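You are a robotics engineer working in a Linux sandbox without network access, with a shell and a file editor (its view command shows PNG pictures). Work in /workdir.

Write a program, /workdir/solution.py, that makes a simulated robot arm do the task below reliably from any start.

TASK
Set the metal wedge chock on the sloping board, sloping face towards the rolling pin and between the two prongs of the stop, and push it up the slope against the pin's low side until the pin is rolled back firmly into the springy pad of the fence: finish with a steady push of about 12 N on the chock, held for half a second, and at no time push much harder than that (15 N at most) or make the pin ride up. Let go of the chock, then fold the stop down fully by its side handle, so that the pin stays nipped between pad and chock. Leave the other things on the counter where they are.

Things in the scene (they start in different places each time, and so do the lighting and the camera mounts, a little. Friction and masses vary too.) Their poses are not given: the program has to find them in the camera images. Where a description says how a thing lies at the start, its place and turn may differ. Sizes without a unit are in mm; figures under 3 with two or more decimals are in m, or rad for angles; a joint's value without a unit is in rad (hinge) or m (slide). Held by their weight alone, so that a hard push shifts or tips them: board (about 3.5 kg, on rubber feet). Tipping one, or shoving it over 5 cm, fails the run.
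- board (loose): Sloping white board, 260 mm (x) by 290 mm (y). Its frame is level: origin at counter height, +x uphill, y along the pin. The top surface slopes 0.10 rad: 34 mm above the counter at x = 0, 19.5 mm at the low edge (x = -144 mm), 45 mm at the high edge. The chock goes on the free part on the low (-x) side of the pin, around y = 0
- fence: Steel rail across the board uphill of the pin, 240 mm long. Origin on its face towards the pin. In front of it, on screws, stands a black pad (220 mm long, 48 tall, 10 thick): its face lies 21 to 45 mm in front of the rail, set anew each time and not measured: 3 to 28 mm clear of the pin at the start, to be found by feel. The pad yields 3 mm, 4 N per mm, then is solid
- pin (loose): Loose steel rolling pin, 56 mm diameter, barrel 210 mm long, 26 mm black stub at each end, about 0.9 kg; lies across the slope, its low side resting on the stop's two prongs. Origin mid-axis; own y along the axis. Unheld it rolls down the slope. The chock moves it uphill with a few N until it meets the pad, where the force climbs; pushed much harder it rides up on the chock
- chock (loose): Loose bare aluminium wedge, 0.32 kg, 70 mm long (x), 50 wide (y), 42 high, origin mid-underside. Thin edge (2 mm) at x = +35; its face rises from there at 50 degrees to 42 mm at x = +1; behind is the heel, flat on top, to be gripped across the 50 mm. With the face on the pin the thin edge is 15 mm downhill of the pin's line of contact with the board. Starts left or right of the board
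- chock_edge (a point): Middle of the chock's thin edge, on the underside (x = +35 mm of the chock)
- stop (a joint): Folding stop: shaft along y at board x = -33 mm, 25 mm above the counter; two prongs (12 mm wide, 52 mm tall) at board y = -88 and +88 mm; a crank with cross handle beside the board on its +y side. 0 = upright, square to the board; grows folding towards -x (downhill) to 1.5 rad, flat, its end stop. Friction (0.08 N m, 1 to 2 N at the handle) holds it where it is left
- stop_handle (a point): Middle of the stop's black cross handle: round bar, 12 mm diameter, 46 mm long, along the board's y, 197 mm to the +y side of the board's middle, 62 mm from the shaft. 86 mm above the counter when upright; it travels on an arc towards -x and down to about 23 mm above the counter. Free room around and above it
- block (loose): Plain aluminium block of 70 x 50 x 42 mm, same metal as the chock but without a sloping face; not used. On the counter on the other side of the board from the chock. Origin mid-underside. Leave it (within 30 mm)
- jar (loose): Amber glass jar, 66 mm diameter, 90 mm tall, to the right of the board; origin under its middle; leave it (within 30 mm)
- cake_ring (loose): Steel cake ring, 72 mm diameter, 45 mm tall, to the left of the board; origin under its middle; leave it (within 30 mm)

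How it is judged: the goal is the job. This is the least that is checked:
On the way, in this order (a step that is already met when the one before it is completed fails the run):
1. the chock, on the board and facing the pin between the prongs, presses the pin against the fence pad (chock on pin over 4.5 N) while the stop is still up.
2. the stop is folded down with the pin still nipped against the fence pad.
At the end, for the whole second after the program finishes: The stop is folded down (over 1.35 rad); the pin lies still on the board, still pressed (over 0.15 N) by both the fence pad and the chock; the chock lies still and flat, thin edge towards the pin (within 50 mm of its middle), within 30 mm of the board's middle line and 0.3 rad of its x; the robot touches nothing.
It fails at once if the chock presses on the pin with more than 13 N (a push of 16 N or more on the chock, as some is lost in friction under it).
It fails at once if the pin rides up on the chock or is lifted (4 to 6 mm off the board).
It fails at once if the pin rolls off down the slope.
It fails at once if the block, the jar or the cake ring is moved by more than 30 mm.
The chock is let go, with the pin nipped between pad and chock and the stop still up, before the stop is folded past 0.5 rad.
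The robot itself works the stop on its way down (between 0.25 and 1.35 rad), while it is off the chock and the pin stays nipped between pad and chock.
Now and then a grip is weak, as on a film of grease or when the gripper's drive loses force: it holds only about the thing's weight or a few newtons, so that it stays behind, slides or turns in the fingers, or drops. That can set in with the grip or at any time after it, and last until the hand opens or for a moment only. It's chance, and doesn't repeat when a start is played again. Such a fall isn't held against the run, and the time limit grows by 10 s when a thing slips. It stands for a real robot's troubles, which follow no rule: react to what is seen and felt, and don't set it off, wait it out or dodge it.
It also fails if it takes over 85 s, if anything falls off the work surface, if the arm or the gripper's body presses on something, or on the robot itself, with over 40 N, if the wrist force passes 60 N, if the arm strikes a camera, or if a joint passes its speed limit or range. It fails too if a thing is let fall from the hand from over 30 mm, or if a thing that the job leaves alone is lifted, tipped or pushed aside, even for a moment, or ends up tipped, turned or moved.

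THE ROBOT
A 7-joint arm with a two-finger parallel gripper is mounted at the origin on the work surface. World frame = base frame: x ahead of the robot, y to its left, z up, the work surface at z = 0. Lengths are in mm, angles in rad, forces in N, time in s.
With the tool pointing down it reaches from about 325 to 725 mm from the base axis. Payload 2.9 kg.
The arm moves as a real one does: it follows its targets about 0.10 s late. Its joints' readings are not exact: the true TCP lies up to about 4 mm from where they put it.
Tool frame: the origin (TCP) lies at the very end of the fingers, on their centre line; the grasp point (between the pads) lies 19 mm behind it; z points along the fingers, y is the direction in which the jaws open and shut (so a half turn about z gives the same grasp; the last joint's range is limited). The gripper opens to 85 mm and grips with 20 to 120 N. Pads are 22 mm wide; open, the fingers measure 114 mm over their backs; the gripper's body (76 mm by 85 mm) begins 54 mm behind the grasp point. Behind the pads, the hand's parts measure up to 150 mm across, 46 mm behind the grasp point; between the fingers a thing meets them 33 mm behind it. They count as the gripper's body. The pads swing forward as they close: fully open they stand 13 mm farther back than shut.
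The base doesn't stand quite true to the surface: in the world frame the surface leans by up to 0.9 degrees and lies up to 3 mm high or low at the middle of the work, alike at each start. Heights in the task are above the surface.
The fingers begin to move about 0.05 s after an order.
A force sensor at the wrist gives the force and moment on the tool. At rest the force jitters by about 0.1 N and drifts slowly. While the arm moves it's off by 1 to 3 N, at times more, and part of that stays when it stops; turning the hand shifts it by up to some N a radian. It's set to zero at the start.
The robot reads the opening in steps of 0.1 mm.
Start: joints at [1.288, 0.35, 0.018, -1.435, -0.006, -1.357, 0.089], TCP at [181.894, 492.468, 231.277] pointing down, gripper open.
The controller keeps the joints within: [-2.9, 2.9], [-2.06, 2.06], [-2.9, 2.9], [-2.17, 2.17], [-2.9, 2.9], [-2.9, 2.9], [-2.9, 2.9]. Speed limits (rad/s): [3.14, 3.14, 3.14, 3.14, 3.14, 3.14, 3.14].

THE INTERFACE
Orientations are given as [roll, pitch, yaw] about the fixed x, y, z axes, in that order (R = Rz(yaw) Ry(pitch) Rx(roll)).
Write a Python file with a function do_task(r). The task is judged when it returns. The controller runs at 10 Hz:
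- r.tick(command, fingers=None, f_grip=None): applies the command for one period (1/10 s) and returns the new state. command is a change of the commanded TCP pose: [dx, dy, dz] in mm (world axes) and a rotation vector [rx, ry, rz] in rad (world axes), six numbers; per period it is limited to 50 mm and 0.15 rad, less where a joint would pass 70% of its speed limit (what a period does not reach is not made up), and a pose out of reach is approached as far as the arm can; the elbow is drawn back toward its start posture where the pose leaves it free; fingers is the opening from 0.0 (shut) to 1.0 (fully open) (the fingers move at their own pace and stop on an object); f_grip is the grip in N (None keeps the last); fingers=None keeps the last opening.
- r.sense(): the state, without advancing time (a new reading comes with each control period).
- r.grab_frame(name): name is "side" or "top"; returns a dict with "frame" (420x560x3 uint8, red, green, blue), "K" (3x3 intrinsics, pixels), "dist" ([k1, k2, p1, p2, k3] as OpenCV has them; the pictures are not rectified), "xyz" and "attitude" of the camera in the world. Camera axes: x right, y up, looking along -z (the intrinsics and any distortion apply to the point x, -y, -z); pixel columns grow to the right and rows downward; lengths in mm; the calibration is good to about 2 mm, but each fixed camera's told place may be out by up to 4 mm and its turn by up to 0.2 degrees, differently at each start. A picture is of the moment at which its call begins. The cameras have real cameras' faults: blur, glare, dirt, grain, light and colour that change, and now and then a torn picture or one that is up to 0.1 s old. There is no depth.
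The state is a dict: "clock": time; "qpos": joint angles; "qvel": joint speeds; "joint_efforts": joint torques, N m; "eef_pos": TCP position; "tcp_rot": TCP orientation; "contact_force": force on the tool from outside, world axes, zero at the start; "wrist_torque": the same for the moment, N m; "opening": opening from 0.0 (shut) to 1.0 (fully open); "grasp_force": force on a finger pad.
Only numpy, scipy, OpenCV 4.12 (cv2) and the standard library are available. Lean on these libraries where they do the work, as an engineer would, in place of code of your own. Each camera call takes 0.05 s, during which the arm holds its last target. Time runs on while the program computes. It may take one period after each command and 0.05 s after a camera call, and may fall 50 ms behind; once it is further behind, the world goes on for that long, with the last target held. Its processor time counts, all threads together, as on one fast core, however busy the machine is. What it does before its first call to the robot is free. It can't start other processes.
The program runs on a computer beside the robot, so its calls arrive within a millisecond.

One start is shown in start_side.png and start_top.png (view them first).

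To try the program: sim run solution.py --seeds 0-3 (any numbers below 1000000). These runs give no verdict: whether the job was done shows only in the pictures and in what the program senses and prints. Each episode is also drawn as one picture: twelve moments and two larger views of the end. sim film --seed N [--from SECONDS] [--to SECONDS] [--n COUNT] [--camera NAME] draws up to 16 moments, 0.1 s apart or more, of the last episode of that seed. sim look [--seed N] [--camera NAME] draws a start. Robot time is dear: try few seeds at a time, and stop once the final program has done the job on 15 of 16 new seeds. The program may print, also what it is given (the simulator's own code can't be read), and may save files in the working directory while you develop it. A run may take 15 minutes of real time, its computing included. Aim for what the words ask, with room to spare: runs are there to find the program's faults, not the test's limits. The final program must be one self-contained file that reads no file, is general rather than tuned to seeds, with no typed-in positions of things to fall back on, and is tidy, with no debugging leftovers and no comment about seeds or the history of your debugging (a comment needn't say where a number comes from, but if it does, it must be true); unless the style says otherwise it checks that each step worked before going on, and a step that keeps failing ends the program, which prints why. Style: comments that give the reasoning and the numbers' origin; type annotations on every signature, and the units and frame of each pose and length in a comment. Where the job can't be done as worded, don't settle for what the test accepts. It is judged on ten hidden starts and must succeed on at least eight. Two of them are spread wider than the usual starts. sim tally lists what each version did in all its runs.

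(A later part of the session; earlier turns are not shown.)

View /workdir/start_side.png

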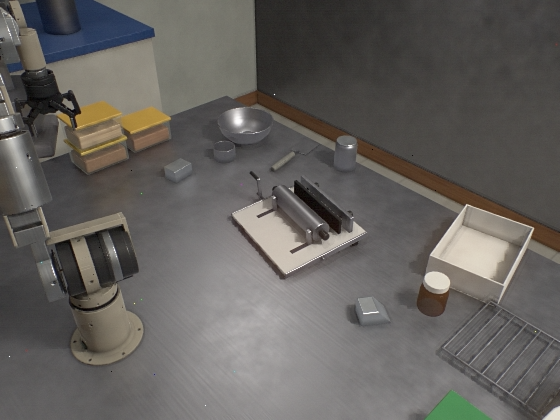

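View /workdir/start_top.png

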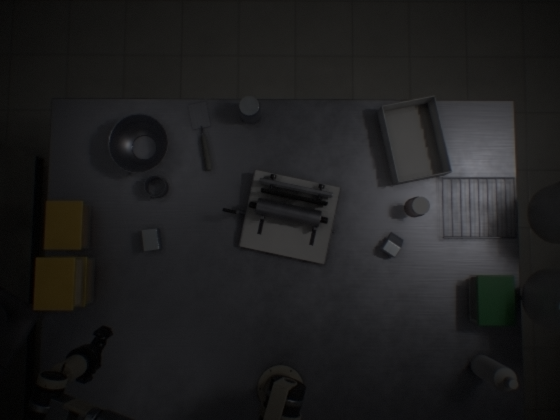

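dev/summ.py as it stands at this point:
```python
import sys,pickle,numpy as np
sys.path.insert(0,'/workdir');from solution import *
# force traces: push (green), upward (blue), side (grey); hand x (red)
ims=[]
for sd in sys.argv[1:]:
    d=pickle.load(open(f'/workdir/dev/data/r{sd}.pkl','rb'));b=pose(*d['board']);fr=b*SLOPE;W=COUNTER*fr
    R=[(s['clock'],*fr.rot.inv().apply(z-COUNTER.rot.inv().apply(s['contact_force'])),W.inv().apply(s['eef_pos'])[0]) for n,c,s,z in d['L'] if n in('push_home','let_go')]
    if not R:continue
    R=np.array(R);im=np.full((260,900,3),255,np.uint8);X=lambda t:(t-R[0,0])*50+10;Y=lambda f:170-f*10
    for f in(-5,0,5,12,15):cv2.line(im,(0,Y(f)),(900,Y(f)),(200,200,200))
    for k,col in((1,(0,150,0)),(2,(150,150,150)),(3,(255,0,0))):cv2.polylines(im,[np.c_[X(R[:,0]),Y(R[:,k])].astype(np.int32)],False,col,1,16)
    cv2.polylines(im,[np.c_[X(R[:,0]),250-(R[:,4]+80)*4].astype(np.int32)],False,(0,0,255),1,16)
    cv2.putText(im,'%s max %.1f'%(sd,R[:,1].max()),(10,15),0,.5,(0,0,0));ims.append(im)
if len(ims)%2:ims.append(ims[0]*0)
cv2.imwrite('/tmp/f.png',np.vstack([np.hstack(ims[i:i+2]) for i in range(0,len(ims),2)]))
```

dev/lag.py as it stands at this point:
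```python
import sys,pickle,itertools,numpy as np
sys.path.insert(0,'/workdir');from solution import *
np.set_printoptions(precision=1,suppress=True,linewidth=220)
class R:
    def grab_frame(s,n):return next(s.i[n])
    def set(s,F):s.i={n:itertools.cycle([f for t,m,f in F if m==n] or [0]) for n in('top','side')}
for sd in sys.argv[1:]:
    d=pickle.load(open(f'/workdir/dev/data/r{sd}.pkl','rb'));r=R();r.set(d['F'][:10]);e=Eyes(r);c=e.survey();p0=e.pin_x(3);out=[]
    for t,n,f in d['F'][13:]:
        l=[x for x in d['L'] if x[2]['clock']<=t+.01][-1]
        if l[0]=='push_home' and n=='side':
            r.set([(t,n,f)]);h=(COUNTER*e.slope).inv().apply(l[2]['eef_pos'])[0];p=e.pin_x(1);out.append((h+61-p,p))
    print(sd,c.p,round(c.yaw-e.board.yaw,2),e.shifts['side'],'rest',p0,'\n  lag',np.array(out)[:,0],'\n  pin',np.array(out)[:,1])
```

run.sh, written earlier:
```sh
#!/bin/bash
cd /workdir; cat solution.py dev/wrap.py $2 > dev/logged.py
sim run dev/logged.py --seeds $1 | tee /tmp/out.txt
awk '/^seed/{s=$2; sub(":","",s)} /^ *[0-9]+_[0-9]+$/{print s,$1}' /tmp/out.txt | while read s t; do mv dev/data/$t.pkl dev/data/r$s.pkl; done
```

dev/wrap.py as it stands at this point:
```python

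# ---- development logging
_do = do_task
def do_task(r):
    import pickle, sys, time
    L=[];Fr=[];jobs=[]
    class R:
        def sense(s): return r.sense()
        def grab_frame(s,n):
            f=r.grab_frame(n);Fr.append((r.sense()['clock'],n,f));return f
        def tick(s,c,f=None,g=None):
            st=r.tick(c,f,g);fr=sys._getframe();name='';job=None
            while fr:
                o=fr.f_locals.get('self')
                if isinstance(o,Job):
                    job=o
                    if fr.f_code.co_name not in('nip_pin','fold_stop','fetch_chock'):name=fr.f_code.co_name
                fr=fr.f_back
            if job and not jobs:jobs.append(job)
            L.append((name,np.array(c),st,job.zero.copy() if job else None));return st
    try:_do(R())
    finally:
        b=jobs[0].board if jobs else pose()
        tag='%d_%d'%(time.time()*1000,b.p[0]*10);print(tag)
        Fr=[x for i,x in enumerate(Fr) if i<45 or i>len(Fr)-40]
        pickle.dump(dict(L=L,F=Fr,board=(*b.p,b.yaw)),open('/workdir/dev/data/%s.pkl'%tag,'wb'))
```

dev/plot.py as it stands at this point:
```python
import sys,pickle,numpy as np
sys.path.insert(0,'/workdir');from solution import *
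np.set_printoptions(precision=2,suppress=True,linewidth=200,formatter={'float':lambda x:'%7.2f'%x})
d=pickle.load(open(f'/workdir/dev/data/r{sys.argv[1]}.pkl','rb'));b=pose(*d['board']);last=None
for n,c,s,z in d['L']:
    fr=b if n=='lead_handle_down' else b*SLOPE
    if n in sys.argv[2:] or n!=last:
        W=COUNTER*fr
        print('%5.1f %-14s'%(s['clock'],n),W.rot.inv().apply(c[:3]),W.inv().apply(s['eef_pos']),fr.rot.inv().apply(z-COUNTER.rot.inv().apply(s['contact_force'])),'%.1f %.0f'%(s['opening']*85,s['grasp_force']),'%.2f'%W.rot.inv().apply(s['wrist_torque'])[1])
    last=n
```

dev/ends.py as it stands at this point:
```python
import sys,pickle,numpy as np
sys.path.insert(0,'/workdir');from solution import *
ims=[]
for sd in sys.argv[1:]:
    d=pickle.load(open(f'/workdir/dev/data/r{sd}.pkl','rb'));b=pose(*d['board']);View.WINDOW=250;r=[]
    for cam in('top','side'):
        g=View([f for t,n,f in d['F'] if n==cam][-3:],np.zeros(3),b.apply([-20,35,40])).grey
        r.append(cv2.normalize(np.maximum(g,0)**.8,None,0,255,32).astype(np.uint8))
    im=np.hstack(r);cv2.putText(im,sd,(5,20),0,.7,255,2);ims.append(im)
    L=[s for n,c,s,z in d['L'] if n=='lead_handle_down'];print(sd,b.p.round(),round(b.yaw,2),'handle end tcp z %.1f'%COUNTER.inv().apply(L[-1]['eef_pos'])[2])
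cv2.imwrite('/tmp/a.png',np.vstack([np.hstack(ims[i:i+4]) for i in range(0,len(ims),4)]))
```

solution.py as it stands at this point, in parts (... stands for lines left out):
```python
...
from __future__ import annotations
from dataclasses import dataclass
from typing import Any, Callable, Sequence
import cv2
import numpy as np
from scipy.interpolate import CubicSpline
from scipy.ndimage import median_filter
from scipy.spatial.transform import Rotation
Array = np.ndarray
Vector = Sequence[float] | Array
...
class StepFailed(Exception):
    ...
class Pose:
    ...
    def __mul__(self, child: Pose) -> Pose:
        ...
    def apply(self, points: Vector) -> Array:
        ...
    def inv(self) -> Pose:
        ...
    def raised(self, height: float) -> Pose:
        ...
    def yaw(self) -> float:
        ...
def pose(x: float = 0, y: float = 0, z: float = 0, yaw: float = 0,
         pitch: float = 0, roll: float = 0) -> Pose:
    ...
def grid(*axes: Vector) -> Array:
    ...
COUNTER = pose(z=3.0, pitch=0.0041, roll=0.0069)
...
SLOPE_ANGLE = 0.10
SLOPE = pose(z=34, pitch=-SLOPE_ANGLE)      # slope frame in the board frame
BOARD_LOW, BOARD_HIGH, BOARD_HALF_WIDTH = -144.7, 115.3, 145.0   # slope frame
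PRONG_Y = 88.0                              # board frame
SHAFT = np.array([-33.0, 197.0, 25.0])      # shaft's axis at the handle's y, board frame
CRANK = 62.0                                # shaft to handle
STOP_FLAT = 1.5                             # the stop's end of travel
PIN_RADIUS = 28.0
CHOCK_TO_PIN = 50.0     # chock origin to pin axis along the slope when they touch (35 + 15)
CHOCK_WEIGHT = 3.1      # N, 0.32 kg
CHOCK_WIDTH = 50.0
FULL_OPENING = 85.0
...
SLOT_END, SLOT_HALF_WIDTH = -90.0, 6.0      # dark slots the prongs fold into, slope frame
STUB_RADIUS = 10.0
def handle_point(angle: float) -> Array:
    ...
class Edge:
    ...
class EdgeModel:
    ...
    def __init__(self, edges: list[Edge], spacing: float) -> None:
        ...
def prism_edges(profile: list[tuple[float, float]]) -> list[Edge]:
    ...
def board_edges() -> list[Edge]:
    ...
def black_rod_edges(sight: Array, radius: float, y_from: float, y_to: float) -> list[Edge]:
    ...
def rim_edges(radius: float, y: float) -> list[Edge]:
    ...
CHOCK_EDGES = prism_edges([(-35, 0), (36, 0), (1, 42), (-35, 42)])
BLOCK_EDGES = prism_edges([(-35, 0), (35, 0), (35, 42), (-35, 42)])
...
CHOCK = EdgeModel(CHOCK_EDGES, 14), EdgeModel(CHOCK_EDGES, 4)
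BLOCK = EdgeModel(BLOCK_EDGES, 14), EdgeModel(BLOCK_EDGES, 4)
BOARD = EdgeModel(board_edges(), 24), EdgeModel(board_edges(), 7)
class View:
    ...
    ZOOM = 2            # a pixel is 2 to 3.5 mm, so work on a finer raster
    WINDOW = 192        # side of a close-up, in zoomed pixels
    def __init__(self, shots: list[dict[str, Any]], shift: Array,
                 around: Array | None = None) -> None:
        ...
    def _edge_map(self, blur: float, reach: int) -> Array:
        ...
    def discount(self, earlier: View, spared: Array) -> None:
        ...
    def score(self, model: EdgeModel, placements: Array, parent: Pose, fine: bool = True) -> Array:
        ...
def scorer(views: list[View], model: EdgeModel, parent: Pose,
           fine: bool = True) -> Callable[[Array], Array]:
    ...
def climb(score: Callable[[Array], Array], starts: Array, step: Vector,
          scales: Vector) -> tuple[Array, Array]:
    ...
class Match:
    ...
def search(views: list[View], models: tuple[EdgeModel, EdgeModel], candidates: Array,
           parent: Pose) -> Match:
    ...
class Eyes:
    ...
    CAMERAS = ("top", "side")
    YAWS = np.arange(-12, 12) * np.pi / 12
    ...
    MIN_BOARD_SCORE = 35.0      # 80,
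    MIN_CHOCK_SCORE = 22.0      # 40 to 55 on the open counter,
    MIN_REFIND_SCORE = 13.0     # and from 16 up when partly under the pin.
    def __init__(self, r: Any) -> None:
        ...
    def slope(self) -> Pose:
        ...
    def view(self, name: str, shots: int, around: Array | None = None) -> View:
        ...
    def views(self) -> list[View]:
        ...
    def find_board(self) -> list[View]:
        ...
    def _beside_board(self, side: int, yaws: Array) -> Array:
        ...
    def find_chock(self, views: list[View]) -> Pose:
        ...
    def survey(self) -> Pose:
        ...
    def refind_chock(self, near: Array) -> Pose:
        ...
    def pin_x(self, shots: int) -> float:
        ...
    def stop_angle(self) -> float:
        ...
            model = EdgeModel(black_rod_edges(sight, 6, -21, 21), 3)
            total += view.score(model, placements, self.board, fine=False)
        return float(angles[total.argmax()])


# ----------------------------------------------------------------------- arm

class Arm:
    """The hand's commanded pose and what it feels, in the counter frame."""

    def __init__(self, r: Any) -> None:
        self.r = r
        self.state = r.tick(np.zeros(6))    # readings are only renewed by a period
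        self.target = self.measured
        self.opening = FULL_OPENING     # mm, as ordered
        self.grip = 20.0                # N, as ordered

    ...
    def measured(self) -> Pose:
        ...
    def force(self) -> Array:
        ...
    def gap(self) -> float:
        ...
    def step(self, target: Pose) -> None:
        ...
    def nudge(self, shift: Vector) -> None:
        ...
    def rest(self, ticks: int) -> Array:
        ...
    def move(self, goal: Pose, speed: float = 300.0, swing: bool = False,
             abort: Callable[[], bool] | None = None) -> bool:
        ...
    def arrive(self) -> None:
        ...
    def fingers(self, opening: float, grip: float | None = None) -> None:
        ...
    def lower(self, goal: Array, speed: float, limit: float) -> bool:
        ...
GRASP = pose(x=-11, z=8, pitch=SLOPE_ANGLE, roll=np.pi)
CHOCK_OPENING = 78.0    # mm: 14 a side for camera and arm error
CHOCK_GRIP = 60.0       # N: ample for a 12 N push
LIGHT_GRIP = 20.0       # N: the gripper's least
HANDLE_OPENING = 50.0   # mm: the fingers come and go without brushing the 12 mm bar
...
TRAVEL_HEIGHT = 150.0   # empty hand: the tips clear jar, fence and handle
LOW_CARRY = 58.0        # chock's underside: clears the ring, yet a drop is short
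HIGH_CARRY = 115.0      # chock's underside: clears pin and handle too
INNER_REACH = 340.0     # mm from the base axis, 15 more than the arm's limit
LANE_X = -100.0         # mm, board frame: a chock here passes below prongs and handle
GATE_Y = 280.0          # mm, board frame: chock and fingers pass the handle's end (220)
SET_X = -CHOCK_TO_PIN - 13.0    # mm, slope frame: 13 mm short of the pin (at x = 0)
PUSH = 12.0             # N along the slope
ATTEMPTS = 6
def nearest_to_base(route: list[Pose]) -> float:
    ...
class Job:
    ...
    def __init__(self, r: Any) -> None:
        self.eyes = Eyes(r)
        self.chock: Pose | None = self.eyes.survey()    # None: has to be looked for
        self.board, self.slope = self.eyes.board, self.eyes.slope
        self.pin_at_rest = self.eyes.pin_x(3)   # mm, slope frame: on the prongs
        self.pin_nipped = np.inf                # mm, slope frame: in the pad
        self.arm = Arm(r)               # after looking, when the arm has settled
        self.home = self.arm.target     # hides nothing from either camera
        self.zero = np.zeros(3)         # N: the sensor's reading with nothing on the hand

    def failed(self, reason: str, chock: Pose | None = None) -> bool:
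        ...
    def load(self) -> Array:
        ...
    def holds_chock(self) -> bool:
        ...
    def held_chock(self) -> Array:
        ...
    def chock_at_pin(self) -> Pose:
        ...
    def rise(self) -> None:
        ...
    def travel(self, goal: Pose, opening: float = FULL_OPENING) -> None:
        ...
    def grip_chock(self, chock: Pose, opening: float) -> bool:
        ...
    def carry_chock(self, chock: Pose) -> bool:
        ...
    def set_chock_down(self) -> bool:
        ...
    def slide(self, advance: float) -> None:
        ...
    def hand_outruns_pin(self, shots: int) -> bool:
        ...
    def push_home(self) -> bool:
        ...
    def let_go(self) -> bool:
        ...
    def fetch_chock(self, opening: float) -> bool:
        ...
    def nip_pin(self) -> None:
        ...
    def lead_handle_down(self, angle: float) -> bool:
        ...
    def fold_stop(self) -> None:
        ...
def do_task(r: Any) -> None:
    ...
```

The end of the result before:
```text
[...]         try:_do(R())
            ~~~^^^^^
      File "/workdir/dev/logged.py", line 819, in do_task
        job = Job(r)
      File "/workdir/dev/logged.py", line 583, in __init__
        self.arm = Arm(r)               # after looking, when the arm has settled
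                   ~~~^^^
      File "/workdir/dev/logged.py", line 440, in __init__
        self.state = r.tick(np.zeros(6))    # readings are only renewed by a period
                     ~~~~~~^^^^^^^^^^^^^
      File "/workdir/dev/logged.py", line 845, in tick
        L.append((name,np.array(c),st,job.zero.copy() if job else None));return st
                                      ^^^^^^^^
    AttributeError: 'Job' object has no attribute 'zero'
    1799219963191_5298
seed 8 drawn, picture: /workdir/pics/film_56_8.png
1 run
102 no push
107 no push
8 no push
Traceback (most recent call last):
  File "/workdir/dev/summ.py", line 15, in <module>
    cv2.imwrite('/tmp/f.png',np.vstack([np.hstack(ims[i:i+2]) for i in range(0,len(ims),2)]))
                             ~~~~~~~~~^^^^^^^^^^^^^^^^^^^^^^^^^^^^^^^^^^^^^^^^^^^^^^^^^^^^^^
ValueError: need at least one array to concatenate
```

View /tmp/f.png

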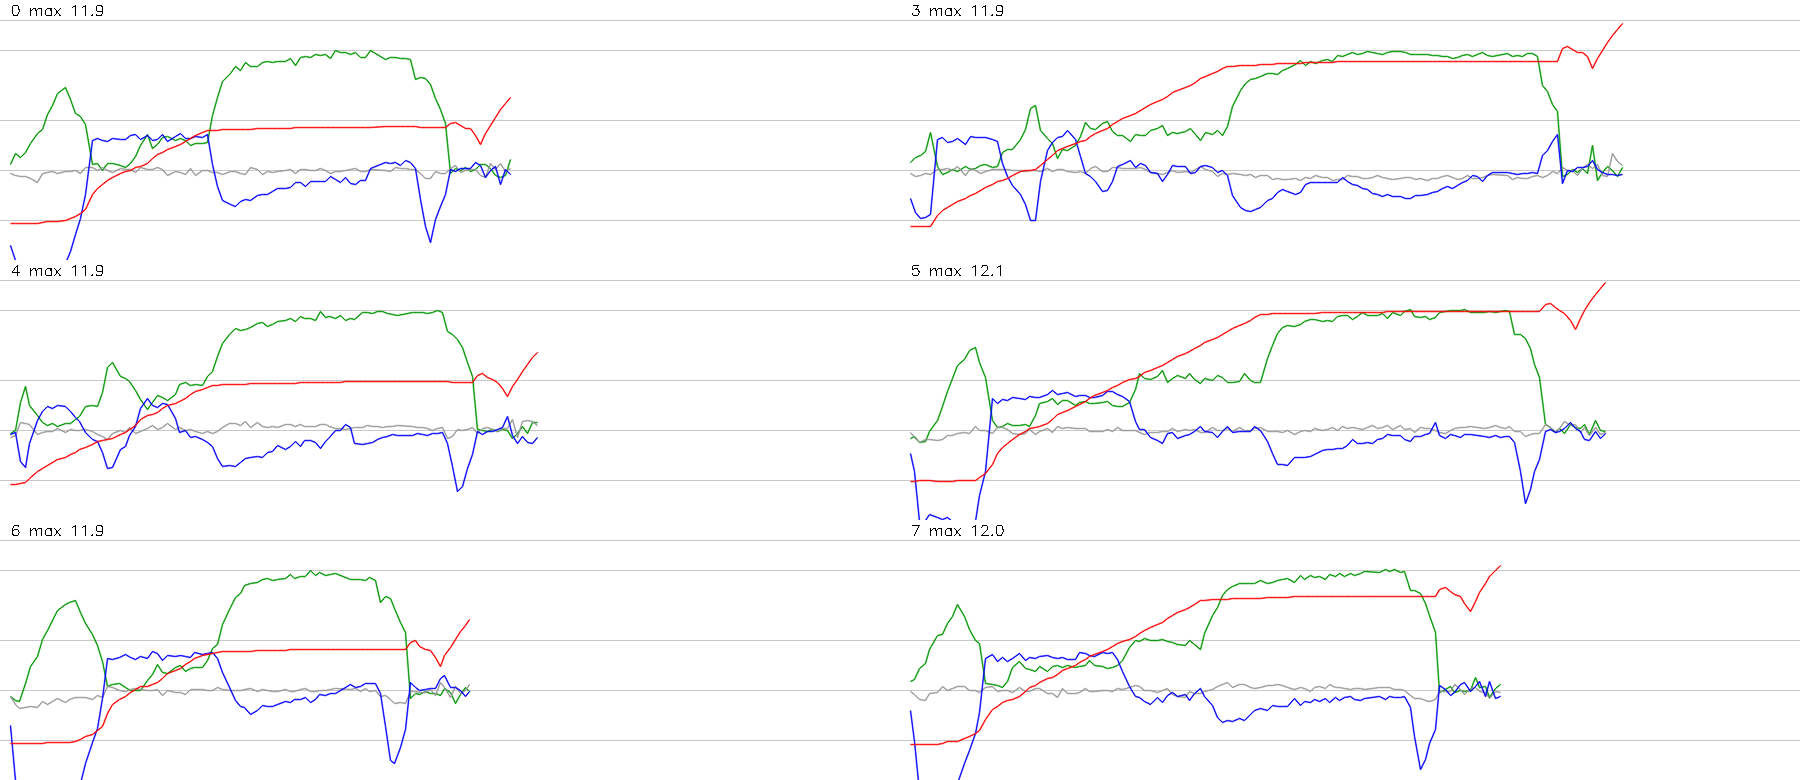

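```bash
cd /workdir; sed -i "s/if isinstance(o,Job):/if isinstance(o,Job) and hasattr(o,'zero'):/" dev/wrap.py; sed -i "s/^for n,c,s,z in d\['L'\]:/for n,c,s,z in d['L'][1:]:/" dev/plot.py; dev/run.sh 102,107 | grep -v drawn; dev/run.sh 8 dev/inj1.py; python3 dev/course.py 102 107 8; python3 dev/summ.py 102 107 8; python3 dev/lag.py 102 107;for s in 102 107 8; do python3 dev/plot.py $s set_chock_down | grep set_chock | tail -1| cut -c1-6,47-; done
```

View /tmp/f.png

```text
seed 102: ran (47.83 s, 1.38 s of it while the program computed)
  peaks (forces smoothed over 0.04 s; joint_speed as a share of its limit): {'wrist_N': 13.47, 'joint_speed': 0.35}
  printed:
    17.9 s: the chock slid or turned in the fingers.
    Done: the pin is nipped and the stop is folded.
    1799220037907_5411
seed 107: ran (50.25 s, 0.95 s of it while the program computed)
  peaks (forces smoothed over 0.04 s; joint_speed as a share of its limit): {'wrist_N': 13.96, 'joint_speed': 0.41}
  printed:
    24.6 s: the chock slid back in the fingers.
    Done: the pin is nipped and the stop is folded.
    1799220048637_6030
2 run
seed 8: ran (50.05 s, 1.3 s of it while the program computed)
  peaks (forces smoothed over 0.04 s; joint_speed as a share of its limit): {'wrist_N': 18.65, 'joint_speed': 0.41}
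  printed:
    INJECT loose grip [-36.93135852  -2.16824043   2.0011839 ]
    24.2 s: the chock slid back in the fingers.
    Done: the pin is nipped and the stop is folded.
    1799220116226_5298
seed 8 drawn, picture: /workdir/pics/film_59_8.png
1 run
102 pad side 0.90(0.99) 0.70(0.98) 0.65(1.00) | pin -0.05 -0.10 | pad top 0.70(1.00)
107 pad side 0.70(0.99) 0.55(0.99) 0.50(1.00) | pin -0.25 -0.30 | pad top 0.90(1.00)
8 pad side 1.00(0.95) 0.70(0.95) 0.50(0.99) | pin -0.15 -0.30 | pad top 0.75(1.00)
102 [465.5 396.3   0. ] 0.45 [3.6 5.6 0. ] rest 3.0 
  lag [-10.3  -6.3  -3.1  -0.2   0.2   0.5   0.5   0.5   0.3   0.2   0.    0.3   0.    0. ] 
  pin [ 3.4  3.4  3.4  3.4  7.4 10.2 13.8 14.6 15.  15.4 15.9 15.6 15.9 15.9]
107 [424.8 384.9   0. ] -0.68 [ 2.5 -0.2  0. ] rest 0.38 
  lag [-11.5  -5.7  -2.    1.6   3.4   4.2   4.1   3.5   3.6   5.5   9.    9.    9.1   9.1   9.    9.    9.    1.6   1.9   2.1   2.3   2.1   2.3   2.3   2.2] 
  pin [ 0.1  0.2  0.2  0.1  0.4  3.9  8.1 12.1 15.7 16.6 16.6 16.6 16.5 16.5 16.6 16.6 16.6 16.6 16.9 16.9 16.9 17.2 17.1 17.1 17.2]
 17.9  [ -71.98   -1.14   11.17] [   1.16   -0.54   -5.20] 48.9 65 0.34
 18.6  [ -72.55   -1.45   10.01] [   0.55   -0.34   -0.74] 49.1 53 0.12
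 19.4  [ -72.39   -1.55   10.04] [   0.43   -0.45   -2.93] 48.9 64 0.20
```

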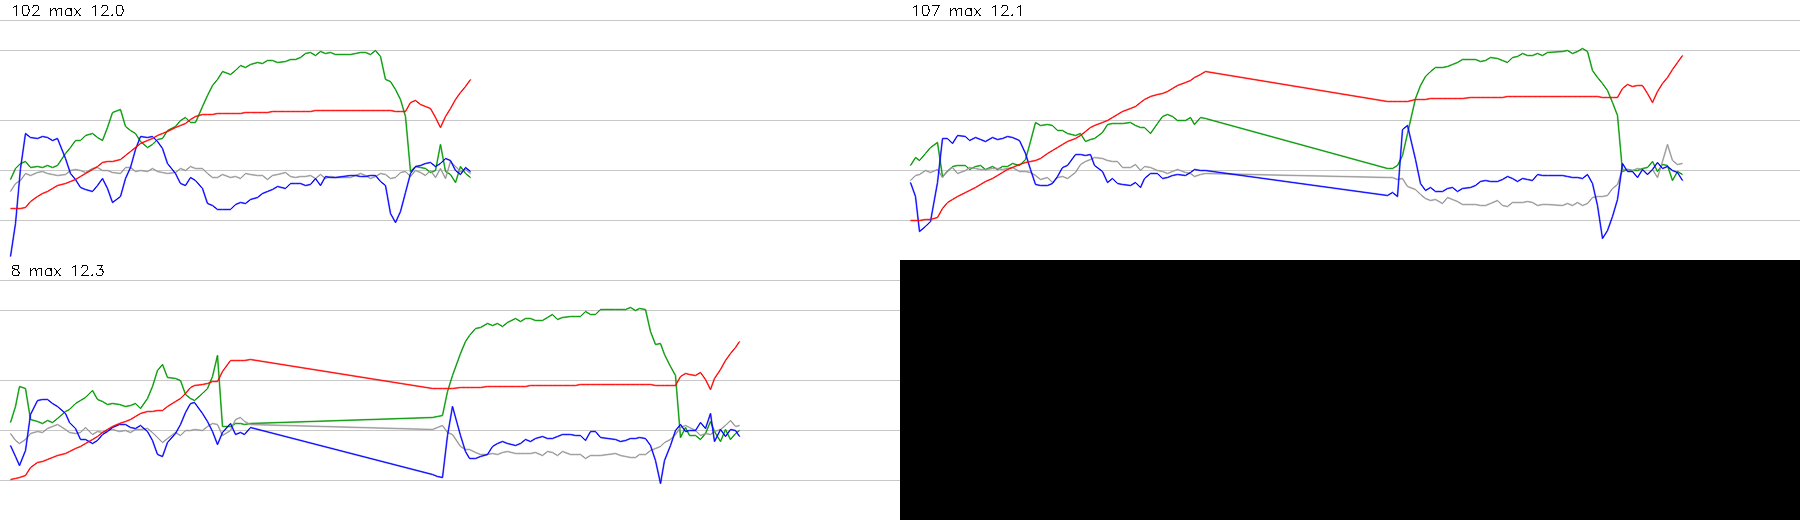

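```bash
cd /workdir; python3 - <<'E'
import pickle,cv2,numpy as np
from solution import *
np.set_printoptions(precision=4,suppress=True,linewidth=200)
for sd in(107,102):
    d=pickle.load(open(f'dev/data/r{sd}.pkl','rb'));p=np.array([181.894,492.468,231.277]);R=Rotation.from_euler('xyz',[np.pi,0,1.217]);last=None;print(d['L'][0][2]['eef_pos'],d['L'][0][2]['tcp_rot'])
    for n,c,s,z in d['L']:
        p=p+c[:3];R=Rotation.from_rotvec(c[3:])*R
        if n!=last and last:print(last,prev)
        last=n;prev=(s['eef_pos']-p,(Rotation.from_euler('xyz',s['tcp_rot'])*R.inv()).as_rotvec())
d=pickle.load(open('dev/data/r107.pkl','rb'));sl=pose(*d['board'])*SLOPE;ims=[];last=0
for t,n,f in d['F']:
    if 18<t<33 and t-last>1.1 and n=='side':
        last=t;g=View([f],np.zeros(3),sl.apply([-40,0,30])).grey[45:145,45:145];im=cv2.resize(cv2.normalize(np.maximum(g,0)**.7,None,0,255,32).astype(np.uint8),None,fx=4.5,fy=4.5,interpolation=2);cv2.putText(im,'%.1f'%t,(5,20),0,.7,255);ims.append(im)
ims=(ims+[ims[0]*0]*8)[:8];cv2.imwrite('/tmp/a.png',np.vstack([np.hstack(ims[:4]),np.hstack(ims[4:])]))
E
python3 dev/plot.py 107 grip_chock push_home | awk '($1>7.2&&$1<9.3)||($1>23&&$1<29)' | cut -c1-20,47-
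```

View /tmp/a.png

```text
[180.5814 493.7918 228.4934] [-3.1403  0.0035  1.2186]
grip_chock (array([ 0.4332,  0.9233, -0.9882]), array([ 0.0008, -0.0005,  0.004 ]))
carry_chock (array([ 0.0648,  0.355 , -0.0226]), array([0.0001, 0.0001, 0.0006]))
set_chock_down (array([ 0.0759,  0.0373, -0.0801]), array([ 0.0001,  0.0001, -0.0002]))
push_home (array([-1.236 ,  0.1601, -0.4269]), array([ 0.0006,  0.0015, -0.0008]))
grip_chock (array([-0.0023,  0.4237,  0.2546]), array([ 0.0011, -0.0004,  0.0062]))
push_home (array([-6.1605, -4.0217, -0.8268]), array([ 0.0008,  0.011 , -0.0051]))
let_go (array([-1.2183,  0.2074, -4.2936]), array([-0.0012,  0.0015,  0.001 ]))
lead_handle_down (array([ 1.1851, -0.0106,  2.757 ]), array([ 0.0003, -0.0036,  0.0001]))
[180.5815 493.7922 228.4941] [-3.1403  0.0035  1.2186]
grip_chock (array([-0.078 ,  1.1289, -0.3632]), array([0.001 , 0.0001, 0.003 ]))
carry_chock (array([ 0.5776, -0.1607, -0.5933]), array([-0.0002,  0.0003, -0.0001]))
set_chock_down (array([ 0.2667, -0.0333,  0.3678]), array([-0.0001, -0.0006,  0.0001]))
grip_chock (array([0.6493, 0.3468, 0.0025]), array([ 0.0002, -0.0004,  0.0013]))
push_home (array([-4.5438,  0.254 , -1.727 ]), array([ 0.0023,  0.0107, -0.0056]))
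let_go (array([-1.6485,  0.2264, -4.5783]), array([-0.0007,  0.0021,  0.0004]))
lead_handle_down (array([-0.3314,  0.1161,  1.3552]), array([-0.0007,  0.0007,  0.0007]))
  7.3 grip_chock     [-113.35  526.96    5.18] [   1.54   -0.97   -0.36] 77.9 0 -0.07
  7.4 grip_chock     [-113.56  526.95    3.24] [   2.11   -0.68   -0.12] 77.9 0 -0.08
  7.5 grip_chock     [-113.75  526.94    1.33] [   1.54   -0.35   -0.44] 77.9 0 -0.08
  7.6 grip_chock     [-113.95  526.94   -0.56] [   1.58   -0.63   -0.49] 77.9 0 -0.09
  7.7 grip_chock     [-114.14  526.94   -2.45] [   1.64   -1.72   -0.39] 77.9 0 -0.08
  7.8 grip_chock     [-114.33  526.94   -4.33] [   1.65   -0.57   -0.26] 77.9 0 -0.08
  7.9 grip_chock     [-114.52  526.94   -6.22] [   1.27   -1.07   -0.56] 77.9 0 -0.06
  8.0 grip_chock     [-114.71  526.94   -8.10] [   1.00   -0.77   -0.44] 77.9 0 -0.07
  8.1 grip_chock     [-114.90  526.94   -9.99] [   1.92   -0.63    0.14] 77.9 0 -0.09
  8.2 grip_chock     [-115.16  526.88  -11.55] [   1.62   -0.23   -0.23] 77.9 0 -0.06
  8.3 grip_chock     [-115.09  526.92  -11.81] [   1.68   -0.78   -0.50] 77.9 0 -0.07
  8.4 grip_chock     [-115.16  526.89  -12.02] [   1.88   -0.67   -0.41] 77.9 0 -0.07
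  8.5 grip_chock     [-115.24  526.85  -12.20] [   1.77   -0.64   -0.45] 77.9 0 -0.07
  8.6 grip_chock     [-115.32  526.80  -12.38] [   1.82   -0.67   -0.17] 77.9 0 -0.08
  8.7 grip_chock     [-115.40  526.76  -12.55] [   1.37   -0.60   -0.51] 77.9 0 -0.07
  8.8 grip_chock     [-115.45  526.73  -12.70] [  -0.26    0.10    0.06] 72.3 0 -0.07
  8.9 grip_chock     [-115.53  526.69  -12.86] [   0.11   -0.02   -0.08] 58.2 0 -0.08
  9.0 grip_chock     [-114.73  527.87  -12.49] [  -1.71   -2.45  -11.93] 49.5 24 0.06
  9.1 grip_chock     [-114.73  527.88  -12.49] [  -1.01   -1.48   -9.77] 49.5 23 0.13
  9.2 grip_chock     [-114.57  527.82  -12.79] [  -3.03   -3.11   -6.15] 48.9 67 -0.42
 23.1 push_home      [ -44.51   -1.29    9.44] [   4.74    0.27   -1.54] 49.1 53 0.80
 23.2 push_home      [ -44.01   -1.26    9.44] [   4.49    0.58   -1.29] 49.1 53 0.82
 23.3 push_home      [ -43.18   -1.22    9.44] [   4.25   -0.05   -1.74] 49.1 53 0.76
 23.4 push_home      [ -42.43   -1.19    9.44] [   4.25    0.32   -0.86] 49.1 53 0.74
 23.5 push_home      [ -41.71   -1.17    9.45] [   3.68    0.30   -0.34] 49.1 53 0.71
 23.6 push_home      [ -41.04   -1.16    9.45] [   4.66   -0.06   -0.31] 49.1 53 0.75
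 23.8 push_home      [ -40.85   -1.15    9.46] [   5.33   -0.12   -0.87] 49.1 53 0.90
 23.9 push_home      [ -40.27   -1.14    9.43] [   5.52   -0.37   -0.76] 49.1 53 0.90
 23.9 push_home      [ -39.60   -1.11    9.42] [   5.39   -0.16   -0.52] 49.1 52 0.90
 24.1 push_home      [ -38.93   -1.11    9.42] [   5.00    0.01   -0.48] 49.1 52 0.90
 24.2 push_home      [ -38.15   -1.10    9.42] [   4.97   -0.27   -0.50] 49.1 52 0.89
 24.3 push_home      [ -37.53   -1.09    9.42] [   5.30   -0.35   -0.26] 49.1 52 0.88
 24.4 push_home      [ -36.83   -1.08    9.42] [   4.57   -0.62    0.04] 49.1 51 0.87
 24.5 push_home      [ -36.11   -1.08    9.42] [   5.24   -0.43   -0.04] 49.1 51 0.86
 24.6 push_home      [ -35.39   -1.07    9.42] [   5.17   -0.31   -0.05] 49.1 50 0.84
 25.1                [ -33.35   -0.99    9.73] [  -0.64   -1.30   -0.08] 55.0 0 -0.06
 25.6 grip_chock     [ -31.32    1.69   10.01] [  -0.13   -0.19    0.26] 85.0 0 -0.01
 25.6 grip_chock     [ -33.43    0.20    8.53] [  -1.61    0.78    0.29] 85.0 0 -0.08
 25.8 grip_chock     [ -39.65   -0.49    7.60] [  -0.36    0.49    0.28] 85.0 0 0.01
 25.9 grip_chock     [ -42.75   -2.22    8.88] [   0.31   -0.37    0.32] 85.0 0 0.01
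 25.9 grip_chock     [ -43.21   -2.96    9.74] [   0.03   -0.35   -0.02] 85.0 0 -0.02
 26.1 grip_chock     [ -43.13   -2.74   10.17] [  -0.03   -0.12    0.33] 85.0 0 -0.02
 26.1 grip_chock     [ -43.10   -2.73   10.44] [  -0.01   -0.16    0.09] 85.0 0 -0.02
 26.2 grip_chock     [ -43.09   -2.70   10.58] [  -0.16   -0.23    0.51] 85.0 0 -0.04
 26.4 grip_chock     [ -43.08   -2.69   10.65] [   0.06   -0.12    0.36] 85.0 0 -0.02
 26.4 grip_chock     [ -43.08   -2.66   10.68] [  -0.23    0.14    0.24] 85.0 0 -0.01
 26.6 grip_chock     [ -43.08   -2.65   10.68] [  -0.08    0.13    0.33] 85.0 0 -0.01
 26.6 grip_chock     [ -43.08   -2.63   10.68] [  -0.26    0.07    0.23] 85.0 0 -0.02
 26.8 grip_chock     [ -43.08   -2.63   10.68] [  -0.08    0.04    0.13] 85.0 0 -0.02
 26.9 grip_chock     [ -43.08   -2.62   10.68] [  -0.23    0.03    0.42] 85.0 0 -0.01
 26.9 grip_chock     [ -43.08   -2.62   10.68] [  -0.31   -0.20    0.17] 85.0 0 -0.00
 27.1 grip_chock     [ -43.08   -2.62   10.68] [  -0.19   -0.03    0.17] 85.0 0 -0.02
 27.1 grip_chock     [ -43.08   -2.62   10.68] [  -0.20    0.11    0.17] 85.0 0 -0.01
 27.2 grip_chock     [ -43.08   -2.62   10.68] [  -0.21    0.12    0.19] 85.0 0 -0.02
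 27.4 grip_chock     [ -43.09   -2.62   10.69] [   0.01   -0.05    0.34] 85.0 0 -0.02
 27.4 grip_chock     [ -43.09   -2.62   10.70] [   0.30    0.06    0.01] 79.5 0 -0.01
 27.6 grip_chock     [ -43.08   -2.62   10.70] [  -0.19   -0.16    0.08] 66.0 0 -0.01
 27.6 grip_chock     [ -43.15   -2.17   10.70] [   1.71   -5.90   -5.20] 51.4 2 0.25
 27.8 grip_chock     [ -43.10   -2.14   10.75] [   0.98   -1.18   -2.17] 49.5 23 0.20
 27.9 grip_chock     [ -43.10   -2.14   10.75] [   0.97   -0.98   -0.55] 49.5 23 0.09
 27.9 grip_chock     [ -42.98   -2.16   10.91] [   0.27   -0.67   -3.28] 48.9 64 0.13
 28.1 grip_chock     [ -42.98   -2.16   10.92] [   0.18   -0.90   -1.92] 48.9 64 0.03
 28.1 grip_chock     [ -42.98   -2.16   10.92] [   0.38   -0.78   -2.25] 48.9 64 0.06
 28.2 push_home      [ -42.98   -2.16   10.92] [   0.10   -0.72   -2.57] 48.9 64 0.07
 28.4 push_home      [ -42.98   -2.16   10.92] [   0.16   -0.72   -2.29] 48.9 64 0.07
 28.4 push_home      [ -42.99   -2.15   10.92] [   0.47   -0.96   -2.67] 48.9 64 0.09
 28.6 push_home      [ -42.98   -2.22   11.04] [   1.47   -0.89    4.06] 48.9 63 0.17
 28.6 push_home      [ -42.84   -2.49   11.45] [   3.62   -1.69    4.41] 48.9 63 0.61
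 28.8 push_home      [ -42.45   -3.07   11.22] [   7.13   -1.93    1.07] 48.9 63 1.20
 28.9 push_home      [ -42.38   -3.11   11.23] [   8.40   -2.45   -1.37] 48.9 63 1.45
```

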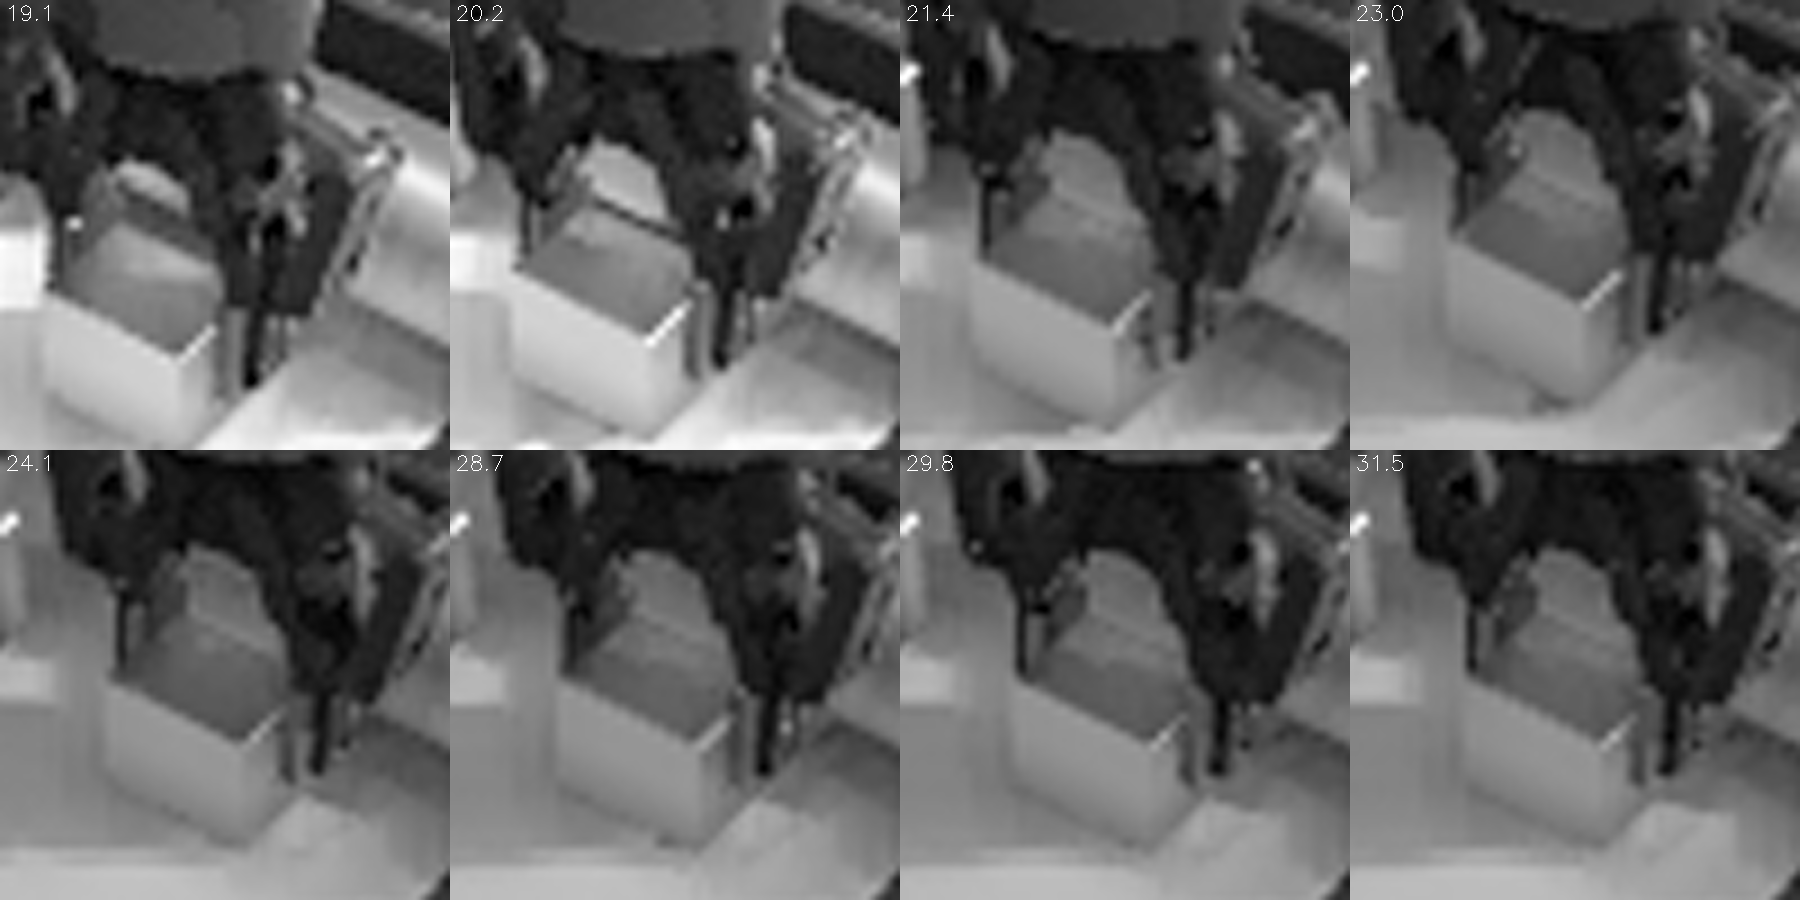

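```bash
cd /workdir; python3 - <<'E'
s=open('solution.py').read()
def rep(a,b):
    global s
    assert s.count(a)==1,a
    s=s.replace(a,b)
rep("""        self.state = r.tick(np.zeros(6))    # readings are only renewed by a period
        self.target = self.measured
""","""        self.state = r.sense()
        self.target = HOME
""")
rep("""class Arm:
""","""# The robot's stated start pose, where it hides nothing from either camera.
# Commands add up from here, although the arm at first rests 3 mm off it.
HOME = COUNTER.inv() * pose(181.894, 492.468, 231.277, yaw=1.217, roll=np.pi)


class Arm:
""")
rep("""        self.arm = Arm(r)               # after looking, when the arm has settled
        self.home = self.arm.target     # hides nothing from either camera
        self.zero = np.zeros(3)         # N""","""        self.arm = Arm(r)
        self.zero = np.zeros(3)                 # N""")
s=s.replace("self.home","HOME")
open('solution.py','w').write(s)
E
sed -i "s/\[1:\]:/:/" dev/plot.py
md5sum solution.py; dev/run.sh 200-207 | grep -v 'drawn\|printed\|_[0-9]*$'; S=$(seq 200 207); python3 dev/course.py $S; python3 dev/summ.py $S; python3 dev/ends.py $S; for s in $S; do python3 dev/plot.py $s set_chock_down | grep set_chock | tail -1| cut -c1-6,47-; done
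```

View /tmp/f.png

View /tmp/a.png

```text
a31ff74519baf45e080ad2b65a106f28  solution.py
seed 200: ran (45.12 s, 1.47 s of it while the program computed)
  peaks (forces smoothed over 0.04 s; joint_speed as a share of its limit): {'wrist_N': 11.98, 'joint_speed': 0.29}
    9.6 s: the grip did not reach its force.
    Done: the pin is nipped and the stop is folded.
seed 201: ran (43.96 s, 1.51 s of it while the program computed)
  peaks (forces smoothed over 0.04 s; joint_speed as a share of its limit): {'wrist_N': 14.58, 'joint_speed': 0.38}
    Done: the pin is nipped and the stop is folded.
seed 202: ran (46.73 s, 1.07 s of it while the program computed)
  peaks (forces smoothed over 0.04 s; joint_speed as a share of its limit): {'wrist_N': 14.79, 'joint_speed': 0.28}
    Done: the pin is nipped and the stop is folded.
seed 203: ran (63.88 s, 2.38 s of it while the program computed)
  peaks (forces smoothed over 0.04 s; joint_speed as a share of its limit): {'wrist_N': 17.18, 'joint_speed': 0.41}
    10.3 s: the chock slipped out of the fingers.
    21.7 s: the grip did not reach its force.
    31.9 s: the chock slid or turned in the fingers.
    Done: the pin is nipped and the stop is folded.
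seed 204: ran (45.48 s, 1.82 s of it while the program computed)
  peaks (forces smoothed over 0.04 s; joint_speed as a share of its limit): {'wrist_N': 12.6, 'joint_speed': 0.29}
    Done: the pin is nipped and the stop is folded.
seed 205: ran (45.53 s, 1.43 s of it while the program computed)
  peaks (forces smoothed over 0.04 s; joint_speed as a share of its limit): {'wrist_N': 12.4, 'joint_speed': 0.42}
    Done: the pin is nipped and the stop is folded.
seed 206: ran (42.3 s, 1.45 s of it while the program computed)
  peaks (forces smoothed over 0.04 s; joint_speed as a share of its limit): {'wrist_N': 12.19, 'joint_speed': 0.34}
    Done: the pin is nipped and the stop is folded.
seed 207: ran (43.93 s, 1.53 s of it while the program computed)
  peaks (forces smoothed over 0.04 s; joint_speed as a share of its limit): {'wrist_N': 14.61, 'joint_speed': 0.35}
    Done: the pin is nipped and the stop is folded.
8 run
200 pad side 0.70(0.93) 0.35(0.88) 0.45(0.88) | pin -0.20 -0.20 | pad top 0.95(1.00)
201 pad side 0.95(0.99) 0.70(0.99) 0.70(1.00) | pin -0.10 -0.20 | pad top 0.55(1.00)
202 pad side 1.05(0.99) 1.00(0.99) 0.95(1.00) | pin -0.20 -0.30 | pad top -0.15(1.00)
203 pad side 1.05(1.00) 0.90(0.99) 1.00(0.99) | pin -0.15 -0.35 | pad top -0.10(1.00)
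204 pad side 0.90(1.00) 0.70(0.99) 0.60(1.00) | pin -0.10 -0.20 | pad top 0.00(1.00)
205 pad side 1.00(0.99) 0.70(0.98) 0.80(0.98) | pin -0.05 -0.15 | pad top -0.20(1.00)
206 pad side 1.10(0.95) 0.90(0.96) 0.75(1.00) | pin -0.35 -0.35 | pad top 0.75(1.00)
207 pad side 1.00(0.99) 0.90(0.97) 0.85(0.99) | pin -0.10 -0.20 | pad top 0.90(1.00)
200 [608.  45.   0.] -0.19 handle end tcp z 15.5
201 [527. -78.   0.] 0.06 handle end tcp z 14.1
202 [530.  42.   0.] -0.2 handle end tcp z 6.0
203 [ 541. -197.    0.] 0.19 handle end tcp z 5.9
204 [534.  46.   0.] -0.17 handle end tcp z 6.0
205 [552. -46.   0.] 0.18 handle end tcp z 16.1
206 [ 593. -132.    0.] -0.1 handle end tcp z 14.9
207 [504.  49.   0.] 0.05 handle end tcp z 16.5
 19.6  [ -72.67    0.26    8.90] [  -0.11   -0.27   -1.94] 48.9 64 0.07
 19.2  [ -73.96   -0.00    8.07] [   0.32   -0.20    0.47] 48.9 63 0.05
 18.5  [ -74.09   -0.06    7.80] [   0.36   -0.03   -1.18] 48.9 64 0.17
 31.9  [ -73.45   -0.34   12.12] [  -0.01   -0.65   -3.59] 48.8 69 -0.17
 16.6  [ -73.95    0.04    7.77] [   0.68    0.36   -3.26] 48.9 65 0.30
 18.6  [ -74.06    0.02    6.86] [   0.84   -1.00   -3.43] 49.1 64 0.43
 18.3  [ -73.95   -0.00    7.97] [   0.06   -0.22   -0.58] 49.1 63 0.13
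 19.8  [ -73.49    0.08    7.33] [   0.04    0.06   -1.85] 49.1 63 0.22
```

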